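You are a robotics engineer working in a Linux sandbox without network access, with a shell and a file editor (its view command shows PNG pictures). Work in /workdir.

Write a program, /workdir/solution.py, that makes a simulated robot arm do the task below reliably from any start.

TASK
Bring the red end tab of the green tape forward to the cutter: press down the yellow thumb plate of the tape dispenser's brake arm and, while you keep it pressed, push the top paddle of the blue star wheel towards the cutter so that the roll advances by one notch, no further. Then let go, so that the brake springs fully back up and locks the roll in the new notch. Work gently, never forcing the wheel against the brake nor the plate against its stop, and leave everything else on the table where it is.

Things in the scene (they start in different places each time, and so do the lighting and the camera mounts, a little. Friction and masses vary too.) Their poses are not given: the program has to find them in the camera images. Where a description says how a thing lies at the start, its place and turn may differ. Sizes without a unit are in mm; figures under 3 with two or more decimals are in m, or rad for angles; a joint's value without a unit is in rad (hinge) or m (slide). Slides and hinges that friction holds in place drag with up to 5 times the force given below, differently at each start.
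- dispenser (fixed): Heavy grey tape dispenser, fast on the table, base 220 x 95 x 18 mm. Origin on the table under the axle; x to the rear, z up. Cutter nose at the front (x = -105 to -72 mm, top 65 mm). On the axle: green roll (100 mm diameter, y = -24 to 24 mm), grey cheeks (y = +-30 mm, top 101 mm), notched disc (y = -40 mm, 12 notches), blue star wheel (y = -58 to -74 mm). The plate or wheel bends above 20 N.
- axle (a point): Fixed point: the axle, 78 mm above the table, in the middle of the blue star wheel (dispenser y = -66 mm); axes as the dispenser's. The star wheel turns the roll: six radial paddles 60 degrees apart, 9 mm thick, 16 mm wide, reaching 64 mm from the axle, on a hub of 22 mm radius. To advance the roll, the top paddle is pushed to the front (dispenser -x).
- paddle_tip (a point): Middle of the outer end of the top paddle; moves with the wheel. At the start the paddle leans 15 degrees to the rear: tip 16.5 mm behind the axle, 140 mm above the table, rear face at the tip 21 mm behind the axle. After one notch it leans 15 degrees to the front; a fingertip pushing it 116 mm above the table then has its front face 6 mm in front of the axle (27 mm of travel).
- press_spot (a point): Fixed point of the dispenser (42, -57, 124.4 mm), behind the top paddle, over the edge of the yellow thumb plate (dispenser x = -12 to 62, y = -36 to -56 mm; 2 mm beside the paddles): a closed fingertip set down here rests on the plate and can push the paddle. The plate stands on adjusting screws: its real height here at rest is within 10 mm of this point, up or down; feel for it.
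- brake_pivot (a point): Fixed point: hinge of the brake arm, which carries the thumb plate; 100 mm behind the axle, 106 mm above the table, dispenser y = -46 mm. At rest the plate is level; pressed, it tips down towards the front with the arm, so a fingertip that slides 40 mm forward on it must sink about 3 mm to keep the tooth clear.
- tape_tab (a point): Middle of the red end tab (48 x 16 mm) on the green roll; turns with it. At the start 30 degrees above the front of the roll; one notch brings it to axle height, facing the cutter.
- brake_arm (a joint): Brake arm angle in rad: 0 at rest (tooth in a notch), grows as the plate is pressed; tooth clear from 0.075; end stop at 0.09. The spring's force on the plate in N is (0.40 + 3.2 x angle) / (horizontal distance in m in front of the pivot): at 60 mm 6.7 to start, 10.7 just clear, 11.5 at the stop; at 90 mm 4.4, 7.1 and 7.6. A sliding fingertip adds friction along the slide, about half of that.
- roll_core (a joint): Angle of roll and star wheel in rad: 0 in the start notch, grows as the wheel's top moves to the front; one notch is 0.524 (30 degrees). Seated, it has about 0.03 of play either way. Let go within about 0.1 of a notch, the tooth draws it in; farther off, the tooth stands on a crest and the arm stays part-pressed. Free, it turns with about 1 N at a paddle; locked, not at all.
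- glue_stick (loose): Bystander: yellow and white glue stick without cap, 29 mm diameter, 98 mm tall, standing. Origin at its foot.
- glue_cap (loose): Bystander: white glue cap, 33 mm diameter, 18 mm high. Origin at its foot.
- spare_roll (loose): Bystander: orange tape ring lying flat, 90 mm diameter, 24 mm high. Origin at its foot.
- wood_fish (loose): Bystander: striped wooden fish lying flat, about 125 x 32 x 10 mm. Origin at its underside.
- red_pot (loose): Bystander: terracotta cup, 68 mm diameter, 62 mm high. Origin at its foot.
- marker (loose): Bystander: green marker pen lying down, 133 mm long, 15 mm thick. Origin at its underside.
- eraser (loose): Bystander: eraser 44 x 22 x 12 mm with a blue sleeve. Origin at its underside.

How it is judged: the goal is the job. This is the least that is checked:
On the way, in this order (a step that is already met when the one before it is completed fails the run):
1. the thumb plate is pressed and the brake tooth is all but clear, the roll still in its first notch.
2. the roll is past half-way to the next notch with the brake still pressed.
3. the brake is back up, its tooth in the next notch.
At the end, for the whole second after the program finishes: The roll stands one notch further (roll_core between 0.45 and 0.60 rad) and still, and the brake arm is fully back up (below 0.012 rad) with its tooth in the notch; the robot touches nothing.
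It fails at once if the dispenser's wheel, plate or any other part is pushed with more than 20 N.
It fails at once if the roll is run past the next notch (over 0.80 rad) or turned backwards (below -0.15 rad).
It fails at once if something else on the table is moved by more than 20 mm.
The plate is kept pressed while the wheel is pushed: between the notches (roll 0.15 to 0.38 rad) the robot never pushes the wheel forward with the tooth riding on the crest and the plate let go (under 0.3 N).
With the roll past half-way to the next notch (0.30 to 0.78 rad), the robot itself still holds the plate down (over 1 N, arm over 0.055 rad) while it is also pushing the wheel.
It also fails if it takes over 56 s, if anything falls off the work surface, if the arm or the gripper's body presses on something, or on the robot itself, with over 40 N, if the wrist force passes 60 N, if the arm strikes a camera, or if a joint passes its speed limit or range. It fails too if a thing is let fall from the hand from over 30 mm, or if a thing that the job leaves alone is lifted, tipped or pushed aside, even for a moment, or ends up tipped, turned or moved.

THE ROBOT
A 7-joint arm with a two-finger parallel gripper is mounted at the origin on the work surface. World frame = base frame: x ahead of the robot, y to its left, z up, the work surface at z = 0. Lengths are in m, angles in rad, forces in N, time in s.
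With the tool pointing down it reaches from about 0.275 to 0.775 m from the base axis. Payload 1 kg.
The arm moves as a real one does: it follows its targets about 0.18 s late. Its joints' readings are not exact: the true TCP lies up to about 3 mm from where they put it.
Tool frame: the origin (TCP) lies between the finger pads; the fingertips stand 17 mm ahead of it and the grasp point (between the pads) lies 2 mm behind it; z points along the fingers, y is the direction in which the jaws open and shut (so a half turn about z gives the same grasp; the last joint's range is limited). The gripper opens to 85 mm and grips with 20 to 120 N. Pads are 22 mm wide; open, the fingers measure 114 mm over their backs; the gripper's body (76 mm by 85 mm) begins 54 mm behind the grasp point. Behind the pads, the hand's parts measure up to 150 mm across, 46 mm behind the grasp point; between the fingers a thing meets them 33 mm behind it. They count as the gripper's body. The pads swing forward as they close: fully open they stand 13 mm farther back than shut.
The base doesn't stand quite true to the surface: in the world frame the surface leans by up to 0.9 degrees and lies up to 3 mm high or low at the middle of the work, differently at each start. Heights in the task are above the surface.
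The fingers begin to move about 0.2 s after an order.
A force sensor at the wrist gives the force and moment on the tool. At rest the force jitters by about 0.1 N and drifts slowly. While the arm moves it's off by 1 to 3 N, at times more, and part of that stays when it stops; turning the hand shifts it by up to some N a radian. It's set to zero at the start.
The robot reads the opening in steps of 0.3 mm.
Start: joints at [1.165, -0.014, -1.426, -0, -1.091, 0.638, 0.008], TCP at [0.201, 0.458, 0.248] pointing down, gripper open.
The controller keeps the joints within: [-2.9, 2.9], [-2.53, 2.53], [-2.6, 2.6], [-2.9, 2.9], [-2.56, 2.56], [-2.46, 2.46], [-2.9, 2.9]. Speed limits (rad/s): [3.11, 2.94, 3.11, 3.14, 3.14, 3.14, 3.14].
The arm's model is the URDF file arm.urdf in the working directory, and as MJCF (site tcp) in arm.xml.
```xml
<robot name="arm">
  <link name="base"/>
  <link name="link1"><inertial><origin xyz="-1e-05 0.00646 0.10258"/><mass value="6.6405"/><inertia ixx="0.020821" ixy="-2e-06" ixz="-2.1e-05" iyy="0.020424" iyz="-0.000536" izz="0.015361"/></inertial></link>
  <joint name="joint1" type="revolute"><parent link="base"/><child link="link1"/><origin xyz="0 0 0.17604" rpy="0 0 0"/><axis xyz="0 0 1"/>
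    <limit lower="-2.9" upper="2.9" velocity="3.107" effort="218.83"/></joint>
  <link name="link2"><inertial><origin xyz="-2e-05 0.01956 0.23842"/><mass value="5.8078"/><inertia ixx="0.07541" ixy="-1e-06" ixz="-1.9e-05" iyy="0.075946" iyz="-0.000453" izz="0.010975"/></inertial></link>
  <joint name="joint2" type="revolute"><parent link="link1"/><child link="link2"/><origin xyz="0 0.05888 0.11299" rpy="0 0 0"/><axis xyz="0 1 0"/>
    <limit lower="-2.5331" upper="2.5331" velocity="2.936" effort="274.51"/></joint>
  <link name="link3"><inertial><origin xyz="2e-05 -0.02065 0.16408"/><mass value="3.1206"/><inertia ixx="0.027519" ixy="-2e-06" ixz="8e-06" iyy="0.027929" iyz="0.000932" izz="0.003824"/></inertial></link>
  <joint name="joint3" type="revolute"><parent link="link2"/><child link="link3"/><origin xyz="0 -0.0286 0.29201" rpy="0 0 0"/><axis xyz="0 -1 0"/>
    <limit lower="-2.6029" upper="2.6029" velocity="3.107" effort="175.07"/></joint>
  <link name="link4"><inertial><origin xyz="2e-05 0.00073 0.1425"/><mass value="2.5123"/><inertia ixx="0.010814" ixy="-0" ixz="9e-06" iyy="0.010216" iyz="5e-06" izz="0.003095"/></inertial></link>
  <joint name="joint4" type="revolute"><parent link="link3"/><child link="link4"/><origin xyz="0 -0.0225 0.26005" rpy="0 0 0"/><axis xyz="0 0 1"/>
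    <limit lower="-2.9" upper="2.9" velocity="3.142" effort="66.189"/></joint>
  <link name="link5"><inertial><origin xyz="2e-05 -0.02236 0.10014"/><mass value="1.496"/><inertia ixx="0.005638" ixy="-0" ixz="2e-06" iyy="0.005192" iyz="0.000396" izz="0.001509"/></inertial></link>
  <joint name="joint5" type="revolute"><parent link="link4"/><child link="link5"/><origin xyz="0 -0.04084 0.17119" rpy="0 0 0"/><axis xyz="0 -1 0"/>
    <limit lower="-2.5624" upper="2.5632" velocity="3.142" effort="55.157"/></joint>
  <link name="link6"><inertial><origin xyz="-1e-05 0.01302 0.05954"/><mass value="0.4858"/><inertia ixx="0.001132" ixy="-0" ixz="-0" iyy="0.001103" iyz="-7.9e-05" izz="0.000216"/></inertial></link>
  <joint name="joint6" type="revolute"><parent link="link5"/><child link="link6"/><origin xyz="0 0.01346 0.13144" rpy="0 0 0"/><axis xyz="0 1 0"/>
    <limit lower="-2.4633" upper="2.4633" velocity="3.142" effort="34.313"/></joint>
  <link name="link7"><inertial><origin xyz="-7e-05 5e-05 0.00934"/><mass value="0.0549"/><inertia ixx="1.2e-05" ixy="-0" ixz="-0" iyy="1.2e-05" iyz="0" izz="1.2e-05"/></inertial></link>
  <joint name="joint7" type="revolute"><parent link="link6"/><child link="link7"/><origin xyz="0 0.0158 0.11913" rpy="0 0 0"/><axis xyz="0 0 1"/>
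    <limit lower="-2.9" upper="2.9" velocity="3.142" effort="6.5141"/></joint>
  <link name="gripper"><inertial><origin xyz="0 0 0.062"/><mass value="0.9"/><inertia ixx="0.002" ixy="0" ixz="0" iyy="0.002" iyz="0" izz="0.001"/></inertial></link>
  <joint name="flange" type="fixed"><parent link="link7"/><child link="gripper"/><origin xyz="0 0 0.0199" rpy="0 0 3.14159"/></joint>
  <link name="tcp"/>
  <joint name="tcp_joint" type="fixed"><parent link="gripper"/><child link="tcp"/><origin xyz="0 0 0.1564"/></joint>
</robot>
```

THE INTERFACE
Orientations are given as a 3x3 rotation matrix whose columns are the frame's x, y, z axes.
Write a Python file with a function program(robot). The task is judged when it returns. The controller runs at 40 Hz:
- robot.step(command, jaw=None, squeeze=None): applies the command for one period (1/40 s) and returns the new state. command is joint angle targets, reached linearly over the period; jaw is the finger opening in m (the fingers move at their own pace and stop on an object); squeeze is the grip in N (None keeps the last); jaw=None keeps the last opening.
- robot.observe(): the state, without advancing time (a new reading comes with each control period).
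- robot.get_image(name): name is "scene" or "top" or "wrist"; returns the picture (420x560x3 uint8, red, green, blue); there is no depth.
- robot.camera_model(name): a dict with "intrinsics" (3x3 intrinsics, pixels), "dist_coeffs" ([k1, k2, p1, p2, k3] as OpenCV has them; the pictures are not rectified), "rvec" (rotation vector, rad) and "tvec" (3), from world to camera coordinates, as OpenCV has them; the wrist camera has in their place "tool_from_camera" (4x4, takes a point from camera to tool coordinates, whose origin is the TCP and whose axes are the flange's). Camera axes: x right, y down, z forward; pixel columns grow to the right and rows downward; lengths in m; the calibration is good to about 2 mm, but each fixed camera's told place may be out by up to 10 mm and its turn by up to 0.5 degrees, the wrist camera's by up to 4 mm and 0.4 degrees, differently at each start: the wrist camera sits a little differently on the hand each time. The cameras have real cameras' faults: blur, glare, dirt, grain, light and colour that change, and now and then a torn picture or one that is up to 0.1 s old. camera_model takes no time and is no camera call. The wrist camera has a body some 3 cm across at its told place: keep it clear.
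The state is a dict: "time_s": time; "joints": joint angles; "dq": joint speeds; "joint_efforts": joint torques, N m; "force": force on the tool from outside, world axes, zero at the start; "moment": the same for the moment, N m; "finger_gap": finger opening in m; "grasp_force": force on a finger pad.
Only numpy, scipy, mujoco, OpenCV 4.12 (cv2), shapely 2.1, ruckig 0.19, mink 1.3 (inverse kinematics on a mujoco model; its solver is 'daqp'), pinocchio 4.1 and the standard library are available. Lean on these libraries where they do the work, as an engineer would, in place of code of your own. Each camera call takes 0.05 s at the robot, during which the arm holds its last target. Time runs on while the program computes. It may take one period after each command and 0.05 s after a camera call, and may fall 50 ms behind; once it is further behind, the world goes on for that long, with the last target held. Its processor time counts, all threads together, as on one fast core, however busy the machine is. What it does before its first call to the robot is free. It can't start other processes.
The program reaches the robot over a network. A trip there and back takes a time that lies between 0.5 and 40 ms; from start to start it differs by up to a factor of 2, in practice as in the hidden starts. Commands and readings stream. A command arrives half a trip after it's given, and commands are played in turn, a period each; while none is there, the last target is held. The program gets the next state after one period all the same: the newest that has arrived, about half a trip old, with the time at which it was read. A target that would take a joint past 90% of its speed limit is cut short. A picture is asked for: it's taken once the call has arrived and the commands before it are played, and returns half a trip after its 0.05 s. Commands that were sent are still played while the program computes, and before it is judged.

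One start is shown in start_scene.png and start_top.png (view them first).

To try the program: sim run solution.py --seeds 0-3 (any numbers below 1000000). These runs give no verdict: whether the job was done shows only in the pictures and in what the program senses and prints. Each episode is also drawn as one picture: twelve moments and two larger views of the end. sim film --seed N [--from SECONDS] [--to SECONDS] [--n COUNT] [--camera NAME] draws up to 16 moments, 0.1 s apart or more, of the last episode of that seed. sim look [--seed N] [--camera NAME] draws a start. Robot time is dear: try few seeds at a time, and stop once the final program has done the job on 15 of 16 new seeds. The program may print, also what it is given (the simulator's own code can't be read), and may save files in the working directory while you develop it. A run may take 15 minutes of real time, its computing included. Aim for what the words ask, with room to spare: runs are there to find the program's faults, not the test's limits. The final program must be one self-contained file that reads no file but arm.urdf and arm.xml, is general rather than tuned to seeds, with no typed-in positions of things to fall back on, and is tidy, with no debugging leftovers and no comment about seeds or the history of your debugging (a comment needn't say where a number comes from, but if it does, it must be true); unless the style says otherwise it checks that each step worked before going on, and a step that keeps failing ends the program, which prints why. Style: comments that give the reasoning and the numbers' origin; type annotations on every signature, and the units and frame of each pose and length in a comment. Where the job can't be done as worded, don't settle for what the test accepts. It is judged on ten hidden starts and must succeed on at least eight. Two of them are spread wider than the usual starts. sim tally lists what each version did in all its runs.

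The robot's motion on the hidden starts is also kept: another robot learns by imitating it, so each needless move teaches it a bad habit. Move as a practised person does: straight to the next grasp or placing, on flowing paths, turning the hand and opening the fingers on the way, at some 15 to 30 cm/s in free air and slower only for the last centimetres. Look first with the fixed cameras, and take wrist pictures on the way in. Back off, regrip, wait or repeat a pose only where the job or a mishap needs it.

View /workdir/start_scene.png

View /workdir/start_top.png

```bash
cd /workdir; ls -la; cat arm.xml; sim --help; sim run --help; sim look --help; sim film --help; nproc
```

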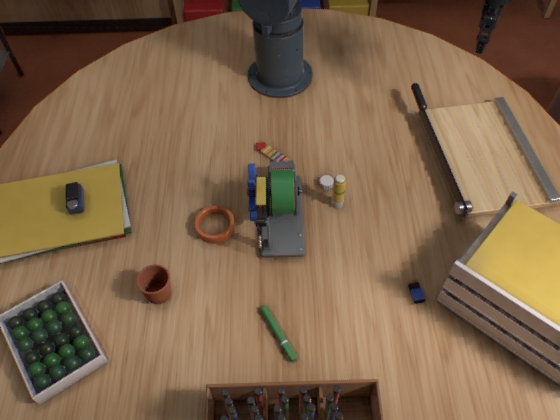

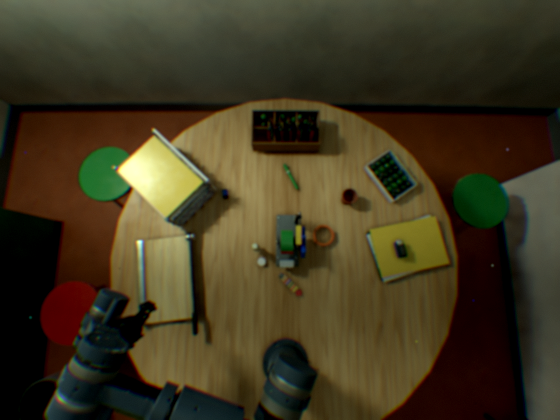

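```text
total 556
drwxr-xr-x  3 agent agent   4096 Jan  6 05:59 .
drwxr-xr-x 23 root  root    4096 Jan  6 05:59 ..
-rw-r--r--  1 agent agent   3490 Jan  1  1970 arm.urdf
-rw-r--r--  1 agent agent   2422 Jan  1  1970 arm.xml
drwxr-xr-x  2 agent agent   4096 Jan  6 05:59 pics
-rw-r--r--  1 agent agent 280446 Jan  1  1970 start_scene.png
-rw-r--r--  1 agent agent 262916 Jan  1  1970 start_top.png
<mujoco model="arm">
  <compiler angle="radian" eulerseq="XYZ"/>
  <worldbody>
    <body name="link1" pos="0 0 0.17604" euler="0 0 0">
      <joint name="joint1" axis="0 0 1" range="-2.9 2.9" armature="6.94"/>
      <inertial pos="-1e-05 0.00646 0.10258" mass="6.6405" fullinertia="0.020821 0.020424 0.015361 -2e-06 -2.1e-05 -0.000536"/>
      <body name="link2" pos="0 0.05888 0.11299" euler="0 0 0">
        <joint name="joint2" axis="0 1 0" range="-2.5331 2.5331" armature="11.4"/>
        <inertial pos="-2e-05 0.01956 0.23842" mass="5.8078" fullinertia="0.07541 0.075946 0.010975 -1e-06 -1.9e-05 -0.000453"/>
        <body name="link3" pos="0 -0.0286 0.29201" euler="0 0 0">
          <joint name="joint3" axis="0 -1 0" range="-2.6029 2.6029" armature="6.5"/>
          <inertial pos="2e-05 -0.02065 0.16408" mass="3.1206" fullinertia="0.027519 0.027929 0.003824 -2e-06 8e-06 0.000932"/>
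          <body name="link4" pos="0 -0.0225 0.26005" euler="0 0 0">
            <joint name="joint4" axis="0 0 1" range="-2.9 2.9" armature="0.845"/>
            <inertial pos="2e-05 0.00073 0.1425" mass="2.5123" fullinertia="0.010814 0.010216 0.003095 -0 9e-06 5e-06"/>
            <body name="link5" pos="0 -0.04084 0.17119" euler="0 0 0">
              <joint name="joint5" axis="0 -1 0" range="-2.5624 2.5632" armature="0.418"/>
              <inertial pos="2e-05 -0.02236 0.10014" mass="1.496" fullinertia="0.005638 0.005192 0.001509 -0 2e-06 0.000396"/>
              <body name="link6" pos="0 0.01346 0.13144" euler="0 0 0">
                <joint name="joint6" axis="0 1 0" range="-2.4633 2.4633" armature="0.24"/>
                <inertial pos="-1e-05 0.01302 0.05954" mass="0.4858" fullinertia="0.001132 0.001103 0.000216 -0 -0 -7.9e-05"/>
                <body name="link7" pos="0 0.0158 0.11913" euler="0 0 0">
                  <joint name="joint7" axis="0 0 1" range="-2.9 2.9" armature="0.0121"/>
                  <inertial pos="-7e-05 5e-05 0.00934" mass="0.0549" fullinertia="1.2e-05 1.2e-05 1.2e-05 -0 -0 0"/>
                  <body name="gripper" pos="0 0 0.0199" euler="0 0 3.14159">
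                    <inertial pos="0 0 0.062" mass="0.9" diaginertia="0.002 0.002 0.001"/>
                    <site name="tcp" pos="0 0 0.1564"/>
                  </body>
                </body>
              </body>
            </body>
          </body>
        </body>
      </body>
    </body>
  </worldbody>
</mujoco>usage: sim [-h] {run,look,film,tally} ...

positional arguments:
  {run,look,film,tally}

options:
  -h, --help            show this help message and exit
usage: sim run [-h] [--seeds SEEDS] [--film] program

positional arguments:
  program

options:
  -h, --help     show this help message and exit
  --seeds SEEDS
  --film
usage: sim look [-h] [--seed SEED] [--camera CAMERA]

options:
  -h, --help       show this help message and exit
  --seed SEED
  --camera CAMERA
usage: sim film [-h] [--seed SEED] [--from START] [--to STOP] [--n N]
                [--camera CAMERA]

options:
  -h, --help       show this help message and exit
  --seed SEED
  --from START
  --to STOP
  --n N
  --camera CAMERA
4
```

```bash
cd /workdir; for s in 0 1 2 3 4 5; do sim look --seed $s --camera scene; done; sim look --seed 0 --camera wrist; sim look --seed 0; ls pics; sim tally
```

```text
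picture: /workdir/pics/look_1.png
picture: /workdir/pics/look_2.png
picture: /workdir/pics/look_3.png
picture: /workdir/pics/look_4.png
picture: /workdir/pics/look_5.png
picture: /workdir/pics/look_6.png
picture: /workdir/pics/look_7.png
picture: /workdir/pics/look_8.png
look_1.png
look_2.png
look_3.png
look_4.png
look_5.png
look_6.png
look_7.png
look_8.png
no runs yet
```

```bash
cd /workdir; python3 -c "
import cv2,numpy as np
im=[cv2.imread(f'pics/look_{i}.png') for i in range(1,9)]
print([i.shape for i in im])
cv2.imwrite('m.png',np.vstack([np.hstack(im[0:3]),np.hstack(im[3:6])]))
"
```

View /workdir/m.png

View /workdir/pics/look_7.png

```text
[(420, 560, 3), (420, 560, 3), (420, 560, 3), (420, 560, 3), (420, 560, 3), (420, 560, 3), (420, 560, 3), (420, 560, 3)]
```

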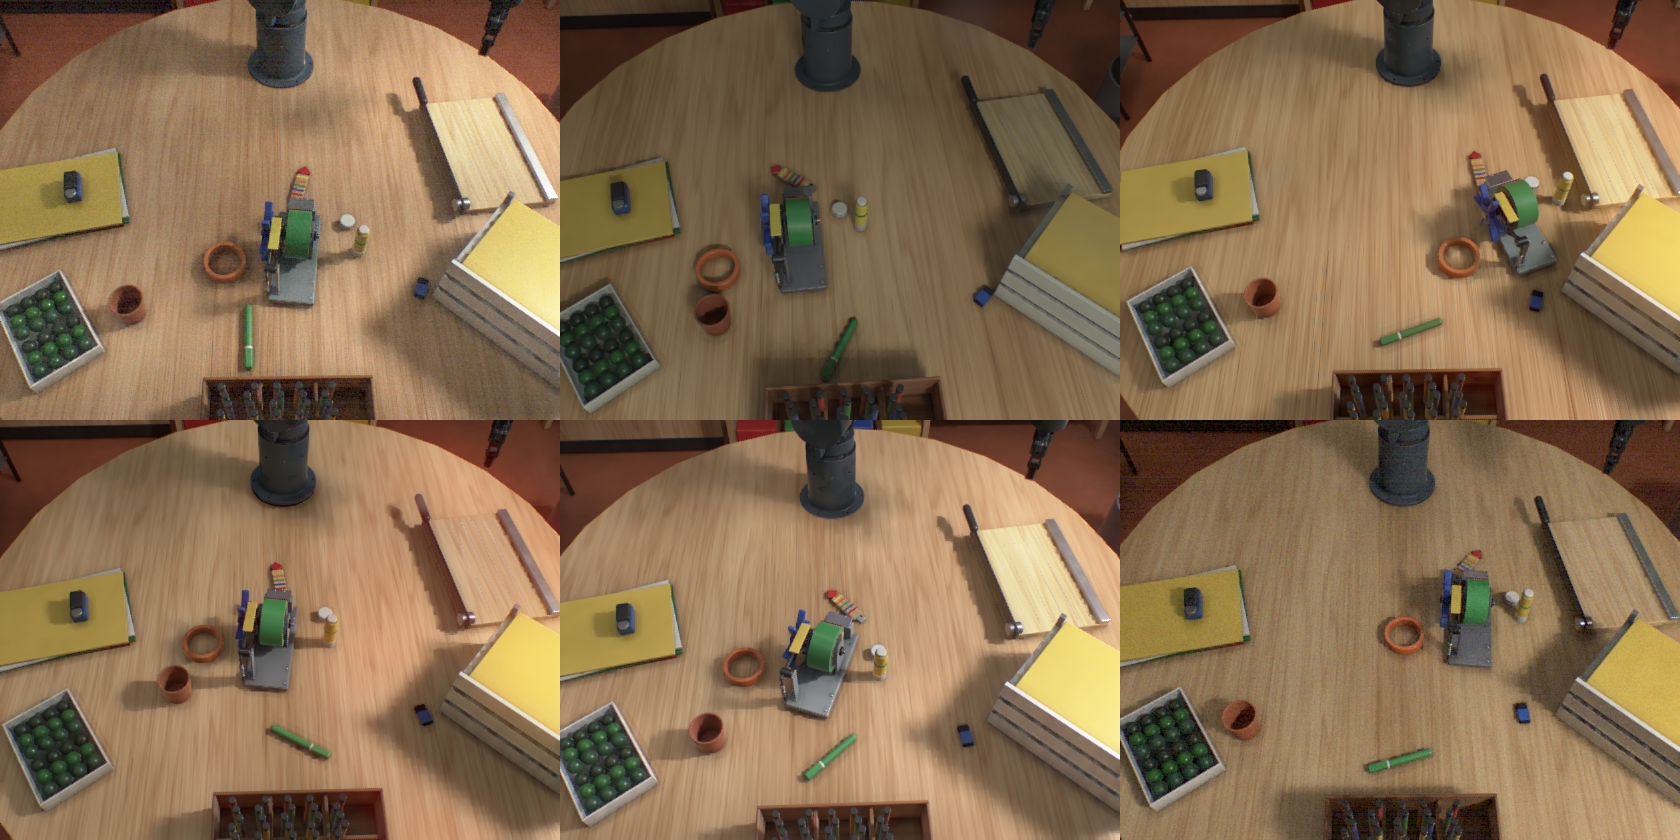

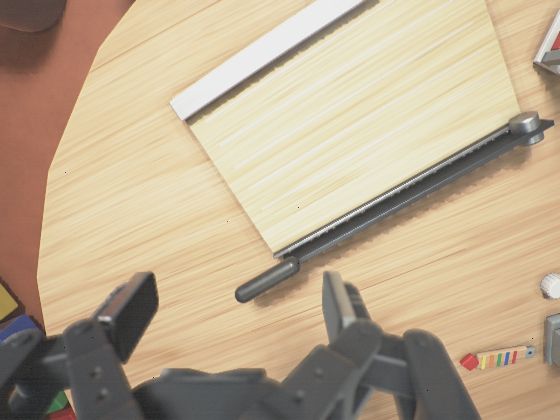

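```bash
cd /workdir; mkdir -p d; cat > p0.py <<'E'
import numpy as np, pickle, time
def program(robot):
    o={'s':robot.observe()}
    for n in ('scene','top','wrist'):
        o[n]=(robot.get_image(n),robot.camera_model(n)); print(n,o[n][1])
    print(o['s'])
    pickle.dump(o,open('d/start_%d.pkl'%time.time_ns(),'wb'))
E
sim run p0.py --seeds 0-2; ls d
```

```text
seed 0: ran (1.46 s)
  peaks (forces smoothed over 0.04 s; joint_speed as a share of its limit): {'wrist_N': 0.02, 'joint_speed': 0.0}
  printed:
    scene {'intrinsics': array([[539.58333333,   0.        , 279.5       ],
           [  0.        , 539.58333333, 209.5       ],
           [  0.        ,   0.        ,   1.        ]]), 'dist_coeffs': array([0., 0., 0., 0., 0.]), 'rvec': array([ 1.88401757,  1.86058484, -0.55818205]), 'tvec': array([-0.00262776, -0.39266349,  1.53186634])}
    top {'intrinsics': array([[292.25,   0.  , 289.25],
           [  0.  , 292.25, 217.  ],
           [  0.  ,   0.  ,   1.  ]]), 'dist_coeffs': array([-0.0295,  0.    ,  0.    ,  0.    ,  0.    ]), 'rvec': array([ 2.1150886 , -2.13795328,  0.18147838]), 'tvec': array([-0.01949213,  0.57670875,  1.15065461])}
    wrist {'intrinsics': array([[292.01666667,   0.        , 279.5       ],
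           [  0.        , 296.15833333, 209.5       ],
           [  0.        ,   0.        ,   1.        ]]), 'dist_coeffs': array([-0.0428, -0.001 ,  0.    ,  0.    ,  0.    ]), 'tool_from_camera': array([[-3.44457054e-04, -9.47039889e-01, -3.21115757e-01,
             8.24513988e-02],
           [ 9.99999642e-01, -5.74556267e-04,  6.21803101e-04,
             2.12081144e-02],
           [-7.73371410e-04, -3.21115427e-01,  9.47039748e-01,
            -1.26056185e-01],
           [ 0.00000000e+00,  0.00000000e+00,  0.00000000e+00,
             1.00000000e+00]])}
    {'time_s': 0.0, 'joints': array([ 1.16458349e+00, -1.37532845e-02, -1.42674226e+00,  6.34740020e-05,
           -1.09149136e+00,  6.38352172e-01,  7.63364474e-03]), 'dq': array([-0.00295065, -0.00113883, -0.00305824,  0.0003511 ,  0.00195927,
            0.00356633,  0.00018993]), 'joint_efforts': array([-7.84430084e-02, -3.58135689e+01,  2.89829844e+01, -1.30007434e+00,
            1.91694097e+00,  1.34505245e-02,  3.88524528e-03]), 'force': array([0., 0., 0.]), 'moment': array([-0.00363536, -0.00235149, -0.00546816]), 'grasp_force': 0.0, 'finger_gap': 0.085408}
seed 1: ran (1.46 s)
  peaks (forces smoothed over 0.04 s; joint_speed as a share of its limit): {'wrist_N': 0.02, 'joint_speed': 0.0}
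  printed:
    scene {'intrinsics': array([[539.58333333,   0.        , 279.5       ],
           [  0.        , 539.58333333, 209.5       ],
           [  0.        ,   0.        ,   1.        ]]), 'dist_coeffs': array([0., 0., 0., 0., 0.]), 'rvec': array([ 1.90827058,  1.79778784, -0.57525797]), 'tvec': array([-0.03529594, -0.39557576,  1.50883383])}
    top {'intrinsics': array([[292.25,   0.  , 289.25],
           [  0.  , 292.25, 217.  ],
           [  0.  ,   0.  ,   1.  ]]), 'dist_coeffs': array([-0.0295,  0.    ,  0.    ,  0.    ,  0.    ]), 'rvec': array([ 2.10742329, -2.15066973,  0.17988549]), 'tvec': array([0.00632496, 0.56847298, 1.17114253])}
    wrist {'intrinsics': array([[292.01666667,   0.        , 279.5       ],
           [  0.        , 296.15833333, 209.5       ],
           [  0.        ,   0.        ,   1.        ]]), 'dist_coeffs': array([-0.0428, -0.001 ,  0.    ,  0.    ,  0.    ]), 'tool_from_camera': array([[-3.44457054e-04, -9.47039889e-01, -3.21115757e-01,
             8.24514580e-02],
           [ 9.99999642e-01, -5.74556267e-04,  6.21803101e-04,
             2.12099472e-02],
           [-7.73371410e-04, -3.21115427e-01,  9.47039748e-01,
            -1.26059461e-01],
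           [ 0.00000000e+00,  0.00000000e+00,  0.00000000e+00,
             1.00000000e+00]])}
    {'time_s': 0.0, 'joints': array([ 1.16460973e+00, -1.37411226e-02, -1.42677044e+00,  4.37157742e-05,
           -1.09148599e+00,  6.38412660e-01,  7.59108684e-03]), 'dq': array([-0.00243354, -0.00015036,  0.0031501 ,  0.00261462,  0.00156859,
            0.00174214,  0.0016082 ]), 'joint_efforts': array([-3.57379633e-01, -3.51942648e+01,  2.89854334e+01, -1.33724578e+00,
            1.98129116e+00, -1.34905893e-02,  3.77244969e-03]), 'force': array([0., 0., 0.]), 'moment': array([ 0.00539604, -0.01234588,  0.00365266]), 'grasp_force': 0.0, 'finger_gap': 0.085408}
seed 2: ran (1.46 s)
  peaks (forces smoothed over 0.04 s; joint_speed as a share of its limit): {'wrist_N': 0.02, 'joint_speed': 0.0}
  printed:
    scene {'intrinsics': array([[539.58333333,   0.        , 279.5       ],
           [  0.        , 539.58333333, 209.5       ],
           [  0.        ,   0.        ,   1.        ]]), 'dist_coeffs': array([0., 0., 0., 0., 0.]), 'rvec': array([ 1.88563879,  1.86821796, -0.57688814]), 'tvec': array([ 0.01377218, -0.41359363,  1.52468468])}
    top {'intrinsics': array([[292.25,   0.  , 289.25],
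           [  0.  , 292.25, 217.  ],
           [  0.  ,   0.  ,   1.  ]]), 'dist_coeffs': array([-0.0295,  0.    ,  0.    ,  0.    ,  0.    ]), 'rvec': array([ 2.14736007, -2.11497263,  0.21356045]), 'tvec': array([-0.03268926,  0.57950077,  1.1709086 ])}
    wrist {'intrinsics': array([[292.01666667,   0.        , 279.5       ],
           [  0.        , 296.15833333, 209.5       ],
           [  0.        ,   0.        ,   1.        ]]), 'dist_coeffs': array([-0.0428, -0.001 ,  0.    ,  0.    ,  0.    ]), 'tool_from_camera': array([[-3.44457054e-04, -9.47039889e-01, -3.21115757e-01,
             8.24486275e-02],
           [ 9.99999642e-01, -5.74556267e-04,  6.21803101e-04,
             2.12122371e-02],
           [-7.73371410e-04, -3.21115427e-01,  9.47039748e-01,
            -1.26063514e-01],
           [ 0.00000000e+00,  0.00000000e+00,  0.00000000e+00,
             1.00000000e+00]])}
    {'time_s': 0.0, 'joints': array([ 1.16463327e+00, -1.37294492e-02, -1.42675913e+00,  6.08181486e-05,
           -1.09150820e+00,  6.38425795e-01,  7.60540576e-03]), 'dq': array([ 0.00174902,  0.00099492,  0.00185948, -0.0024131 ,  0.0016056 ,
            0.0017667 ,  0.00011904]), 'joint_efforts': array([-1.30613725e-02, -2.88049813e+01,  2.89779892e+01, -1.28960677e+00,
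            1.90401364e+00,  1.84321542e-02, -6.80341459e-04]), 'force': array([0., 0., 0.]), 'moment': array([ 0.00135897,  0.00708985, -0.0038614 ]), 'grasp_force': 0.0, 'finger_gap': 0.085408}
3 run
start_1799215270659254874.pkl
start_1799215270659956000.pkl
start_1799215270888351016.pkl
```

```bash
cd /workdir; cat > v0.py <<'E'
import pickle,glob,cv2,numpy as np
ims=[]
for f in sorted(glob.glob('d/start_*')):
    o=pickle.load(open(f,'rb')); im,c=o['scene']
    R=cv2.Rodrigues(c['rvec'])[0]; print(-R.T@c['tvec'])
    hsv=cv2.cvtColor(im,cv2.COLOR_RGB2HSV)
    g=((hsv[...,0]>45)&(hsv[...,0]<85)&(hsv[...,1]>90)).astype(np.uint8); g[:,:150]=0
    n,l,st,ce=cv2.connectedComponentsWithStats(g); i=1+st[1:,4].argmax(); u,v=ce[i].astype(int)
    ims.append(cv2.resize(im[v-60:v+80,u-60:u+50,::-1],None,fx=5,fy=5,interpolation=cv2.INTER_CUBIC))
cv2.imwrite('m.png',np.hstack(ims))
import mujoco
m=mujoco.MjModel.from_xml_path('arm.xml');d=mujoco.MjData(m);d.qpos[:]=o['s']['joints'];mujoco.mj_forward(m,d);print(d.site_xpos,d.site_xmat.reshape(3,3))
E
python3 v0.py
```

View /workdir/m.png

```text
[ 1.20308379 -0.02772654  1.02358848]
[ 1.20463219 -0.04588718  0.99048532]
[ 1.1880396  -0.03516816  1.04313523]
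[[0.20091105 0.45753586 0.24769893]] [[ 4.02122122e-01  9.15585878e-01 -5.47479924e-04]
 [ 9.15585201e-01 -4.02122491e-01 -1.11419452e-03]
 [-1.24029476e-03 -5.32222523e-05 -9.99999229e-01]]
```

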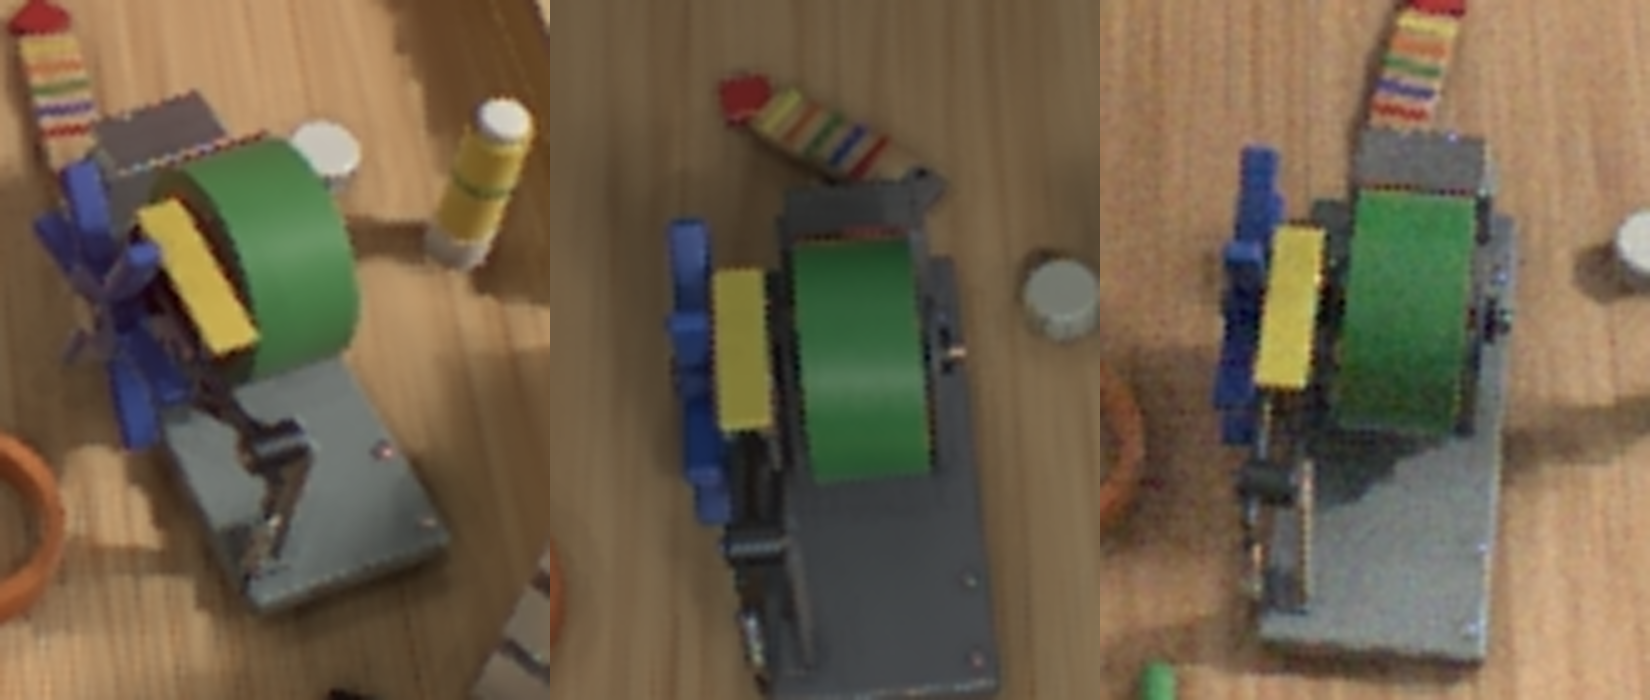

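```bash
cd /workdir; cat > core.py <<'E'
import numpy as np, cv2, mujoco, mink, pickle, time
from scipy.spatial.transform import Rotation as Rot
DT=0.025
def maps(im):
    f=cv2.GaussianBlur(im.astype(np.float32),(0,0),0.7); r,g,b=f[...,0],f[...,1],f[...,2]; m=f.max(2)+15
    return dict(blue=(b-np.maximum(r,g))/m>0.12, green=(g-np.maximum(r,b))/m>0.12, yellow=(np.minimum(r,g)-b)/m>0.38)
def Rz(a): return Rot.from_euler('z',a).as_matrix()
def coarse(im,c):
    M=maps(im); R=cv2.Rodrigues(c['rvec'])[0]; C=-R.T@c['tvec']; K=c['intrinsics']
    S={k:cv2.GaussianBlur(v.astype(np.float32),(0,0),1.5) for k,v in M.items()}
    P=dict(yellow=np.array([[x,-.046,.1244] for x in np.linspace(-.01,.06,12)]),
      blue=np.array([[r*np.sin(a),-.066,.078+r*np.cos(a)] for a in np.radians(15+60*np.arange(-2,2)) for r in (.03,.045,.06)]),
      green=np.array([[.05*np.sin(a),y,.078+.05*np.cos(a)] for a in np.radians([-30,0,30,60,90]) for y in (-.02,0,.02)]))
    n,l,st,ce=cv2.connectedComponentsWithStats(M['green'].astype(np.uint8)); best=(0,)
    for i in range(1,n):
        if st[i,4]<300: continue
        d=R.T@np.linalg.solve(K,[*ce[i],1]); p=C+d*(.085-C[2])/d[2]
        G=np.array(np.meshgrid(p[0]+np.arange(-.015,.016,.003),p[1]+np.arange(-.015,.016,.003),np.radians(np.arange(-180,180,3)))).reshape(3,-1).T
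        s=0
        for k,q in P.items():
            cs,sn=np.cos(G[:,2:]),np.sin(G[:,2:])
            W=np.stack([G[:,:1]+cs*q[:,0]-sn*q[:,1],G[:,1:2]+sn*q[:,0]+cs*q[:,1],0*cs+q[:,2]],-1)
            u=(W@R.T+c['tvec'])@K.T; u=np.rint(u[...,:2]/u[...,2:]).astype(int)
            s=s+S[k][u[...,1].clip(0,419),u[...,0].clip(0,559)].mean(1)
        if s.max()>best[0]: best=(s.max(),G[s.argmax()])
    return best
class Arm:
    def __init__(s):
        s.m=mujoco.MjModel.from_xml_path('arm.xml'); s.d=mujoco.MjData(s.m); s.cfg=mink.Configuration(s.m)
        s.task=mink.FrameTask('tcp','site',1.0,0.5); s.post=mink.PostureTask(s.m,1e-3); s.lim=[mink.ConfigurationLimit(s.m)]
    def fk(s,q):
        s.d.qpos[:]=q; mujoco.mj_kinematics(s.m,s.d); T=np.eye(4); T[:3,3]=s.d.site_xpos[0]; T[:3,:3]=s.d.site_xmat[0].reshape(3,3); return T
    def ik(s,p,R,q,n=3):
        s.cfg.update(q); s.task.set_target(mink.SE3.from_rotation_and_translation(mink.SO3.from_matrix(R),p))
        for _ in range(n):
            s.cfg.integrate_inplace(mink.solve_ik(s.cfg,[s.task],1.0,'daqp',1e-6,limits=s.lim),1.0)
        return s.cfg.q.copy()
def down(a): return Rz(a)@np.diag([1.,-1,-1])
E
cat > p1.py <<'E'
exec(open('core.py').read())
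def program(robot):
    A=Arm(); o={'w':[], 'log':[]}
    o['scene']=(robot.get_image('scene'),robot.camera_model('scene')); o['wc']=robot.camera_model('wrist')
    sc,g=coarse(*o['scene']); print(sc,g); o['g']=g
    st=robot.observe(); q=st['joints'].copy(); T=A.fk(q); cur=[T[:3,3],np.arctan2(T[1,0],T[0,0])]
    def go(p,a,dur):
        nonlocal q
        n=int(dur/DT)
        for i in range(1,n+1):
            t=i/n; t=t**3*(10-15*t+6*t*t)
            q=A.ik(cur[0]+(p-cur[0])*t,down(cur[1]+(a-cur[1])*t),q); st=robot.step(q,jaw=0.0); o['log'].append((q,st))
        cur[:]=p,a
        for i in range(14): st=robot.step(q); o['log'].append((q,st))
        o['w'].append((robot.get_image('wrist'),A.fk(robot.observe()['joints'])))
    W=lambda x,y,z: np.array([g[0],g[1],0])+Rz(g[2])@[x,y,z+.017]
    go(W(.042,-.057,.21),g[2]-np.pi/2,3.0); print(q)
    go(W(.042,-.057,.165),g[2]-np.pi/2,0.7)
    pickle.dump(o,open('d/hov_%d.pkl'%(g[0]*1e4),'wb'))
E
python3 - <<'E'
exec(open('core.py').read())
import glob
for f in sorted(glob.glob('d/start_*')):
    o=pickle.load(open(f,'rb')); t=time.time(); print(coarse(*o['scene']),time.time()-t)
A=Arm()
for tgt in ([.55,-.05,0],[.7,-.2,-.8],[.4,.15,.8],[.35,-.2,.8],[.7,.2,-.8]):
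    q=o['s']['joints']; T=A.fk(q); a0=np.arctan2(T[1,0],T[0,0]); t0=time.time(); Q=[]
    for t in np.linspace(0,1,100):
        p=T[:3,3]+(np.array([*tgt[:2],.14])-T[:3,3])*t
        q=A.ik(p,down(a0+(tgt[2]-np.pi/2-a0)*t),q); Q.append(q)
    print(q.round(2),(A.fk(q)[:3,3]-p).round(5),(time.time()-t0)/100, np.abs(np.diff(Q,axis=0)).max(0).round(3))
E
```

```text
(np.float32(2.5304646), array([0.54256626, 0.23286261, 0.31415927])) 0.4817638397216797
(np.float32(2.7688954), array([ 0.57092001, -0.08477255,  0.05235988])) 0.27118587493896484
(np.float32(2.7658932), array([ 0.59189538,  0.02863116, -0.10471976])) 0.1811048984527588
[-0.08  0.18 -1.45 -0.   -0.96  0.55  1.49] [-0.  0. -0.] 0.0005865788459777832 [0.015 0.012 0.011 0.    0.006 0.005 0.019]
[-0.27  0.73 -0.81 -0.   -0.72  0.88  2.1 ] [-0.  0. -0.] 0.0005456399917602539 [0.019 0.024 0.029 0.    0.012 0.016 0.029]
[ 0.37 -0.19 -1.81 -0.   -1.12  0.4   1.14] [ 0.  0. -0.] 0.0005298566818237305 [0.009 0.006 0.008 0.    0.002 0.004 0.013]
[-0.51 -0.27 -1.87  0.   -1.15  0.39  0.26] [-0.  0. -0.] 0.0005659770965576172 [0.023 0.016 0.017 0.    0.008 0.008 0.011]
[ 0.28  0.73 -0.81 -0.   -0.72  0.88  2.65] [-0. -0. -0.] 0.0006176209449768066 [0.011 0.015 0.017 0.    0.008 0.01  0.03 ]
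```

```bash
cd /workdir; sim run p1.py --seeds 0-2; python3 - <<'E'
import pickle,glob,cv2,numpy as np
r=[]
for f in sorted(glob.glob('d/hov_*')):
    o=pickle.load(open(f,'rb')); r.append(np.vstack([w[0][...,::-1] for w in o['w']]))
cv2.imwrite('m.png',np.hstack(r))
E
```

View /workdir/m.png

```text
seed 0: ran (6.35 s, 0.52 s of it while the program computed)
  peaks (forces smoothed over 0.04 s; joint_speed as a share of its limit): {'wrist_N': 0.8, 'joint_speed': 0.29}
  printed:
    2.7658932 [ 0.59189538  0.02863116 -0.10471976]
    [-4.55992518e-02  3.75545587e-01 -1.06962617e+00  1.22852472e-11
     -9.04042476e-01  7.92378420e-01  1.62991948e+00]
seed 1: ran (6.46 s, 0.62 s of it while the program computed)
  peaks (forces smoothed over 0.04 s; joint_speed as a share of its limit): {'wrist_N': 0.82, 'joint_speed': 0.33}
  printed:
    2.7688954 [ 0.57092001 -0.08477255  0.05235988]
    [-2.16735006e-01  3.84596901e-01 -1.05948904e+00  9.15180043e-12
     -8.99629505e-01  7.97877208e-01  1.30170410e+00]
seed 2: ran (6.72 s, 0.88 s of it while the program computed)
  peaks (forces smoothed over 0.04 s; joint_speed as a share of its limit): {'wrist_N': 0.8, 'joint_speed': 0.29}
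  printed:
    2.5304646 [0.54256626 0.23286261 0.31415927]
    [ 3.15116944e-01  3.80066645e-01 -1.06452928e+00  1.16810077e-11
     -9.02050320e-01  7.94946411e-01  1.57175666e+00]
seed 0 drawn, picture: /workdir/pics/film_6_0.png
seed 1 drawn, picture: /workdir/pics/film_6_1.png
seed 2 drawn, picture: /workdir/pics/film_6_2.png
3 run
```

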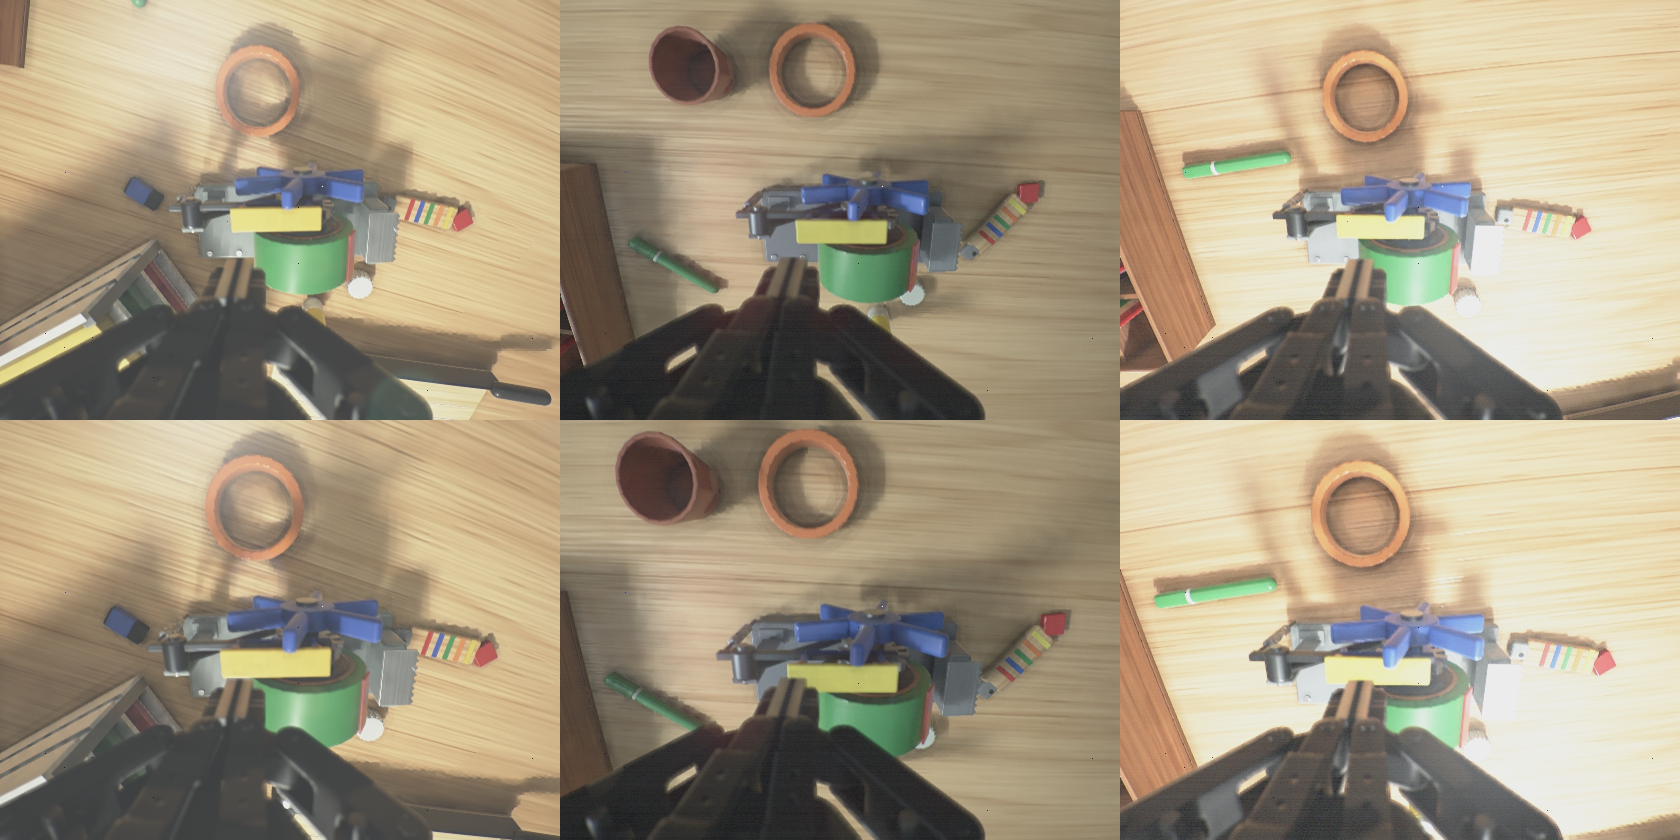

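```bash
cd /workdir; python3 - <<'E'
import pickle,glob,cv2,numpy as np
r=[]
for f in sorted(glob.glob('d/hov_*')):
    o=pickle.load(open(f,'rb')); r.append(np.hstack([cv2.resize(w[0][160:330,190:400,::-1],None,fx=4,fy=4,interpolation=cv2.INTER_CUBIC) for w in o['w']]))
    Ti=np.linalg.inv(o['wc']['tool_from_camera']);K=o['wc']['intrinsics']
    for p in ([.011,0,.017],[.011,.007,.017],[.011,0,-.02]):
        u=K@(Ti@[*p,1])[:3]; print(u[:2]/u[2])
    F=np.array([s['force'] for q,s in o['log']]); print(F[::10].round(1).T, o['log'][-1][1]['finger_gap'], o['log'][-1][0]-o['log'][-1][1]['joints'])
cv2.imwrite('m.png',np.vstack(r))
E
```

View /workdir/m.png

```text
[240.24001043 250.1370069 ]
[253.14412818 250.12837173]
[229.15740523 290.19876136]
[[ 0.  -0.1 -0.1 -0.8 -1.2 -0.8 -2.1 -2.8 -3.2 -2.4 -3.1 -3.2 -3.  -3.3
  -3.  -2.5 -3.4 -3.1]
 [ 0.  -0.1 -0.6 -0.4 -0.8 -0.2  0.3 -0.7 -0.1 -1.   0.  -0.4  0.4  0.2
   0.2  0.5  0.3  0.1]
 [-0.   0.1 -0.6 -0.4  1.1  0.3  0.  -0.9 -0.7  0.5  0.4 -0.2  0.3  0.2
   0.3  0.6 -1.   0.1]] 0.0 [ 1.11441673e-05 -1.25356331e-04 -1.45318379e-03 -5.18180124e-05
 -1.03506132e-05 -4.28296655e-04 -2.60685936e-05]
[240.24351335 250.14520026]
[253.14786953 250.1365647 ]
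[229.16164    290.21023266]
[[ 0.  -0.1 -0.9 -0.2 -2.8 -3.7 -4.4 -5.6 -6.3 -7.6 -7.1 -6.7 -6.5 -7.
  -6.9 -6.7 -6.7 -7. ]
 [ 0.   0.2  0.3  0.5  1.2 -0.6  1.7  1.3  2.4  4.2  4.6  4.9  5.6  6.
   5.9  6.1  5.5  5.7]
 [ 0.1 -0.1 -0.6 -0.2 -0.6  1.2 -0.1  1.   0.6  0.2  0.2 -0.1 -0.5 -0.1
  -0.1  0.7 -0.4  0.1]] 0.0 [ 2.10109633e-05 -1.33010523e-04 -1.48518623e-03 -3.29530110e-05
 -2.03392523e-05 -4.20481168e-04  9.17022783e-06]
[240.24612331 250.14786131]
[253.15073364 250.13922551]
[229.16471094 290.21466302]
[[ -0.1  -0.4   0.1   0.    1.6   2.5   6.    6.4   2.2   3.9   1.6   0.4
   -0.1  -0.5  -0.6  -0.8  -0.3  -0.4]
 [  0.1   0.2   0.6   0.2  -0.   -1.7  -4.8  -7.  -11.2 -12.5 -14.  -13.9
  -13.4 -13.7 -13.4 -13.3 -13.6 -13.6]
 [ -0.   -0.1   0.4   0.1  -0.6  -0.5   0.2   0.5   0.1  -1.4   1.1  -0.3
   -0.5  -0.1  -0.1   0.5  -0.8  -0.1]] 0.0 [-6.05501500e-06 -1.47357490e-04 -1.46781484e-03 -6.53935461e-05
  7.90489779e-06 -4.34253298e-04 -1.11333140e-05]
```

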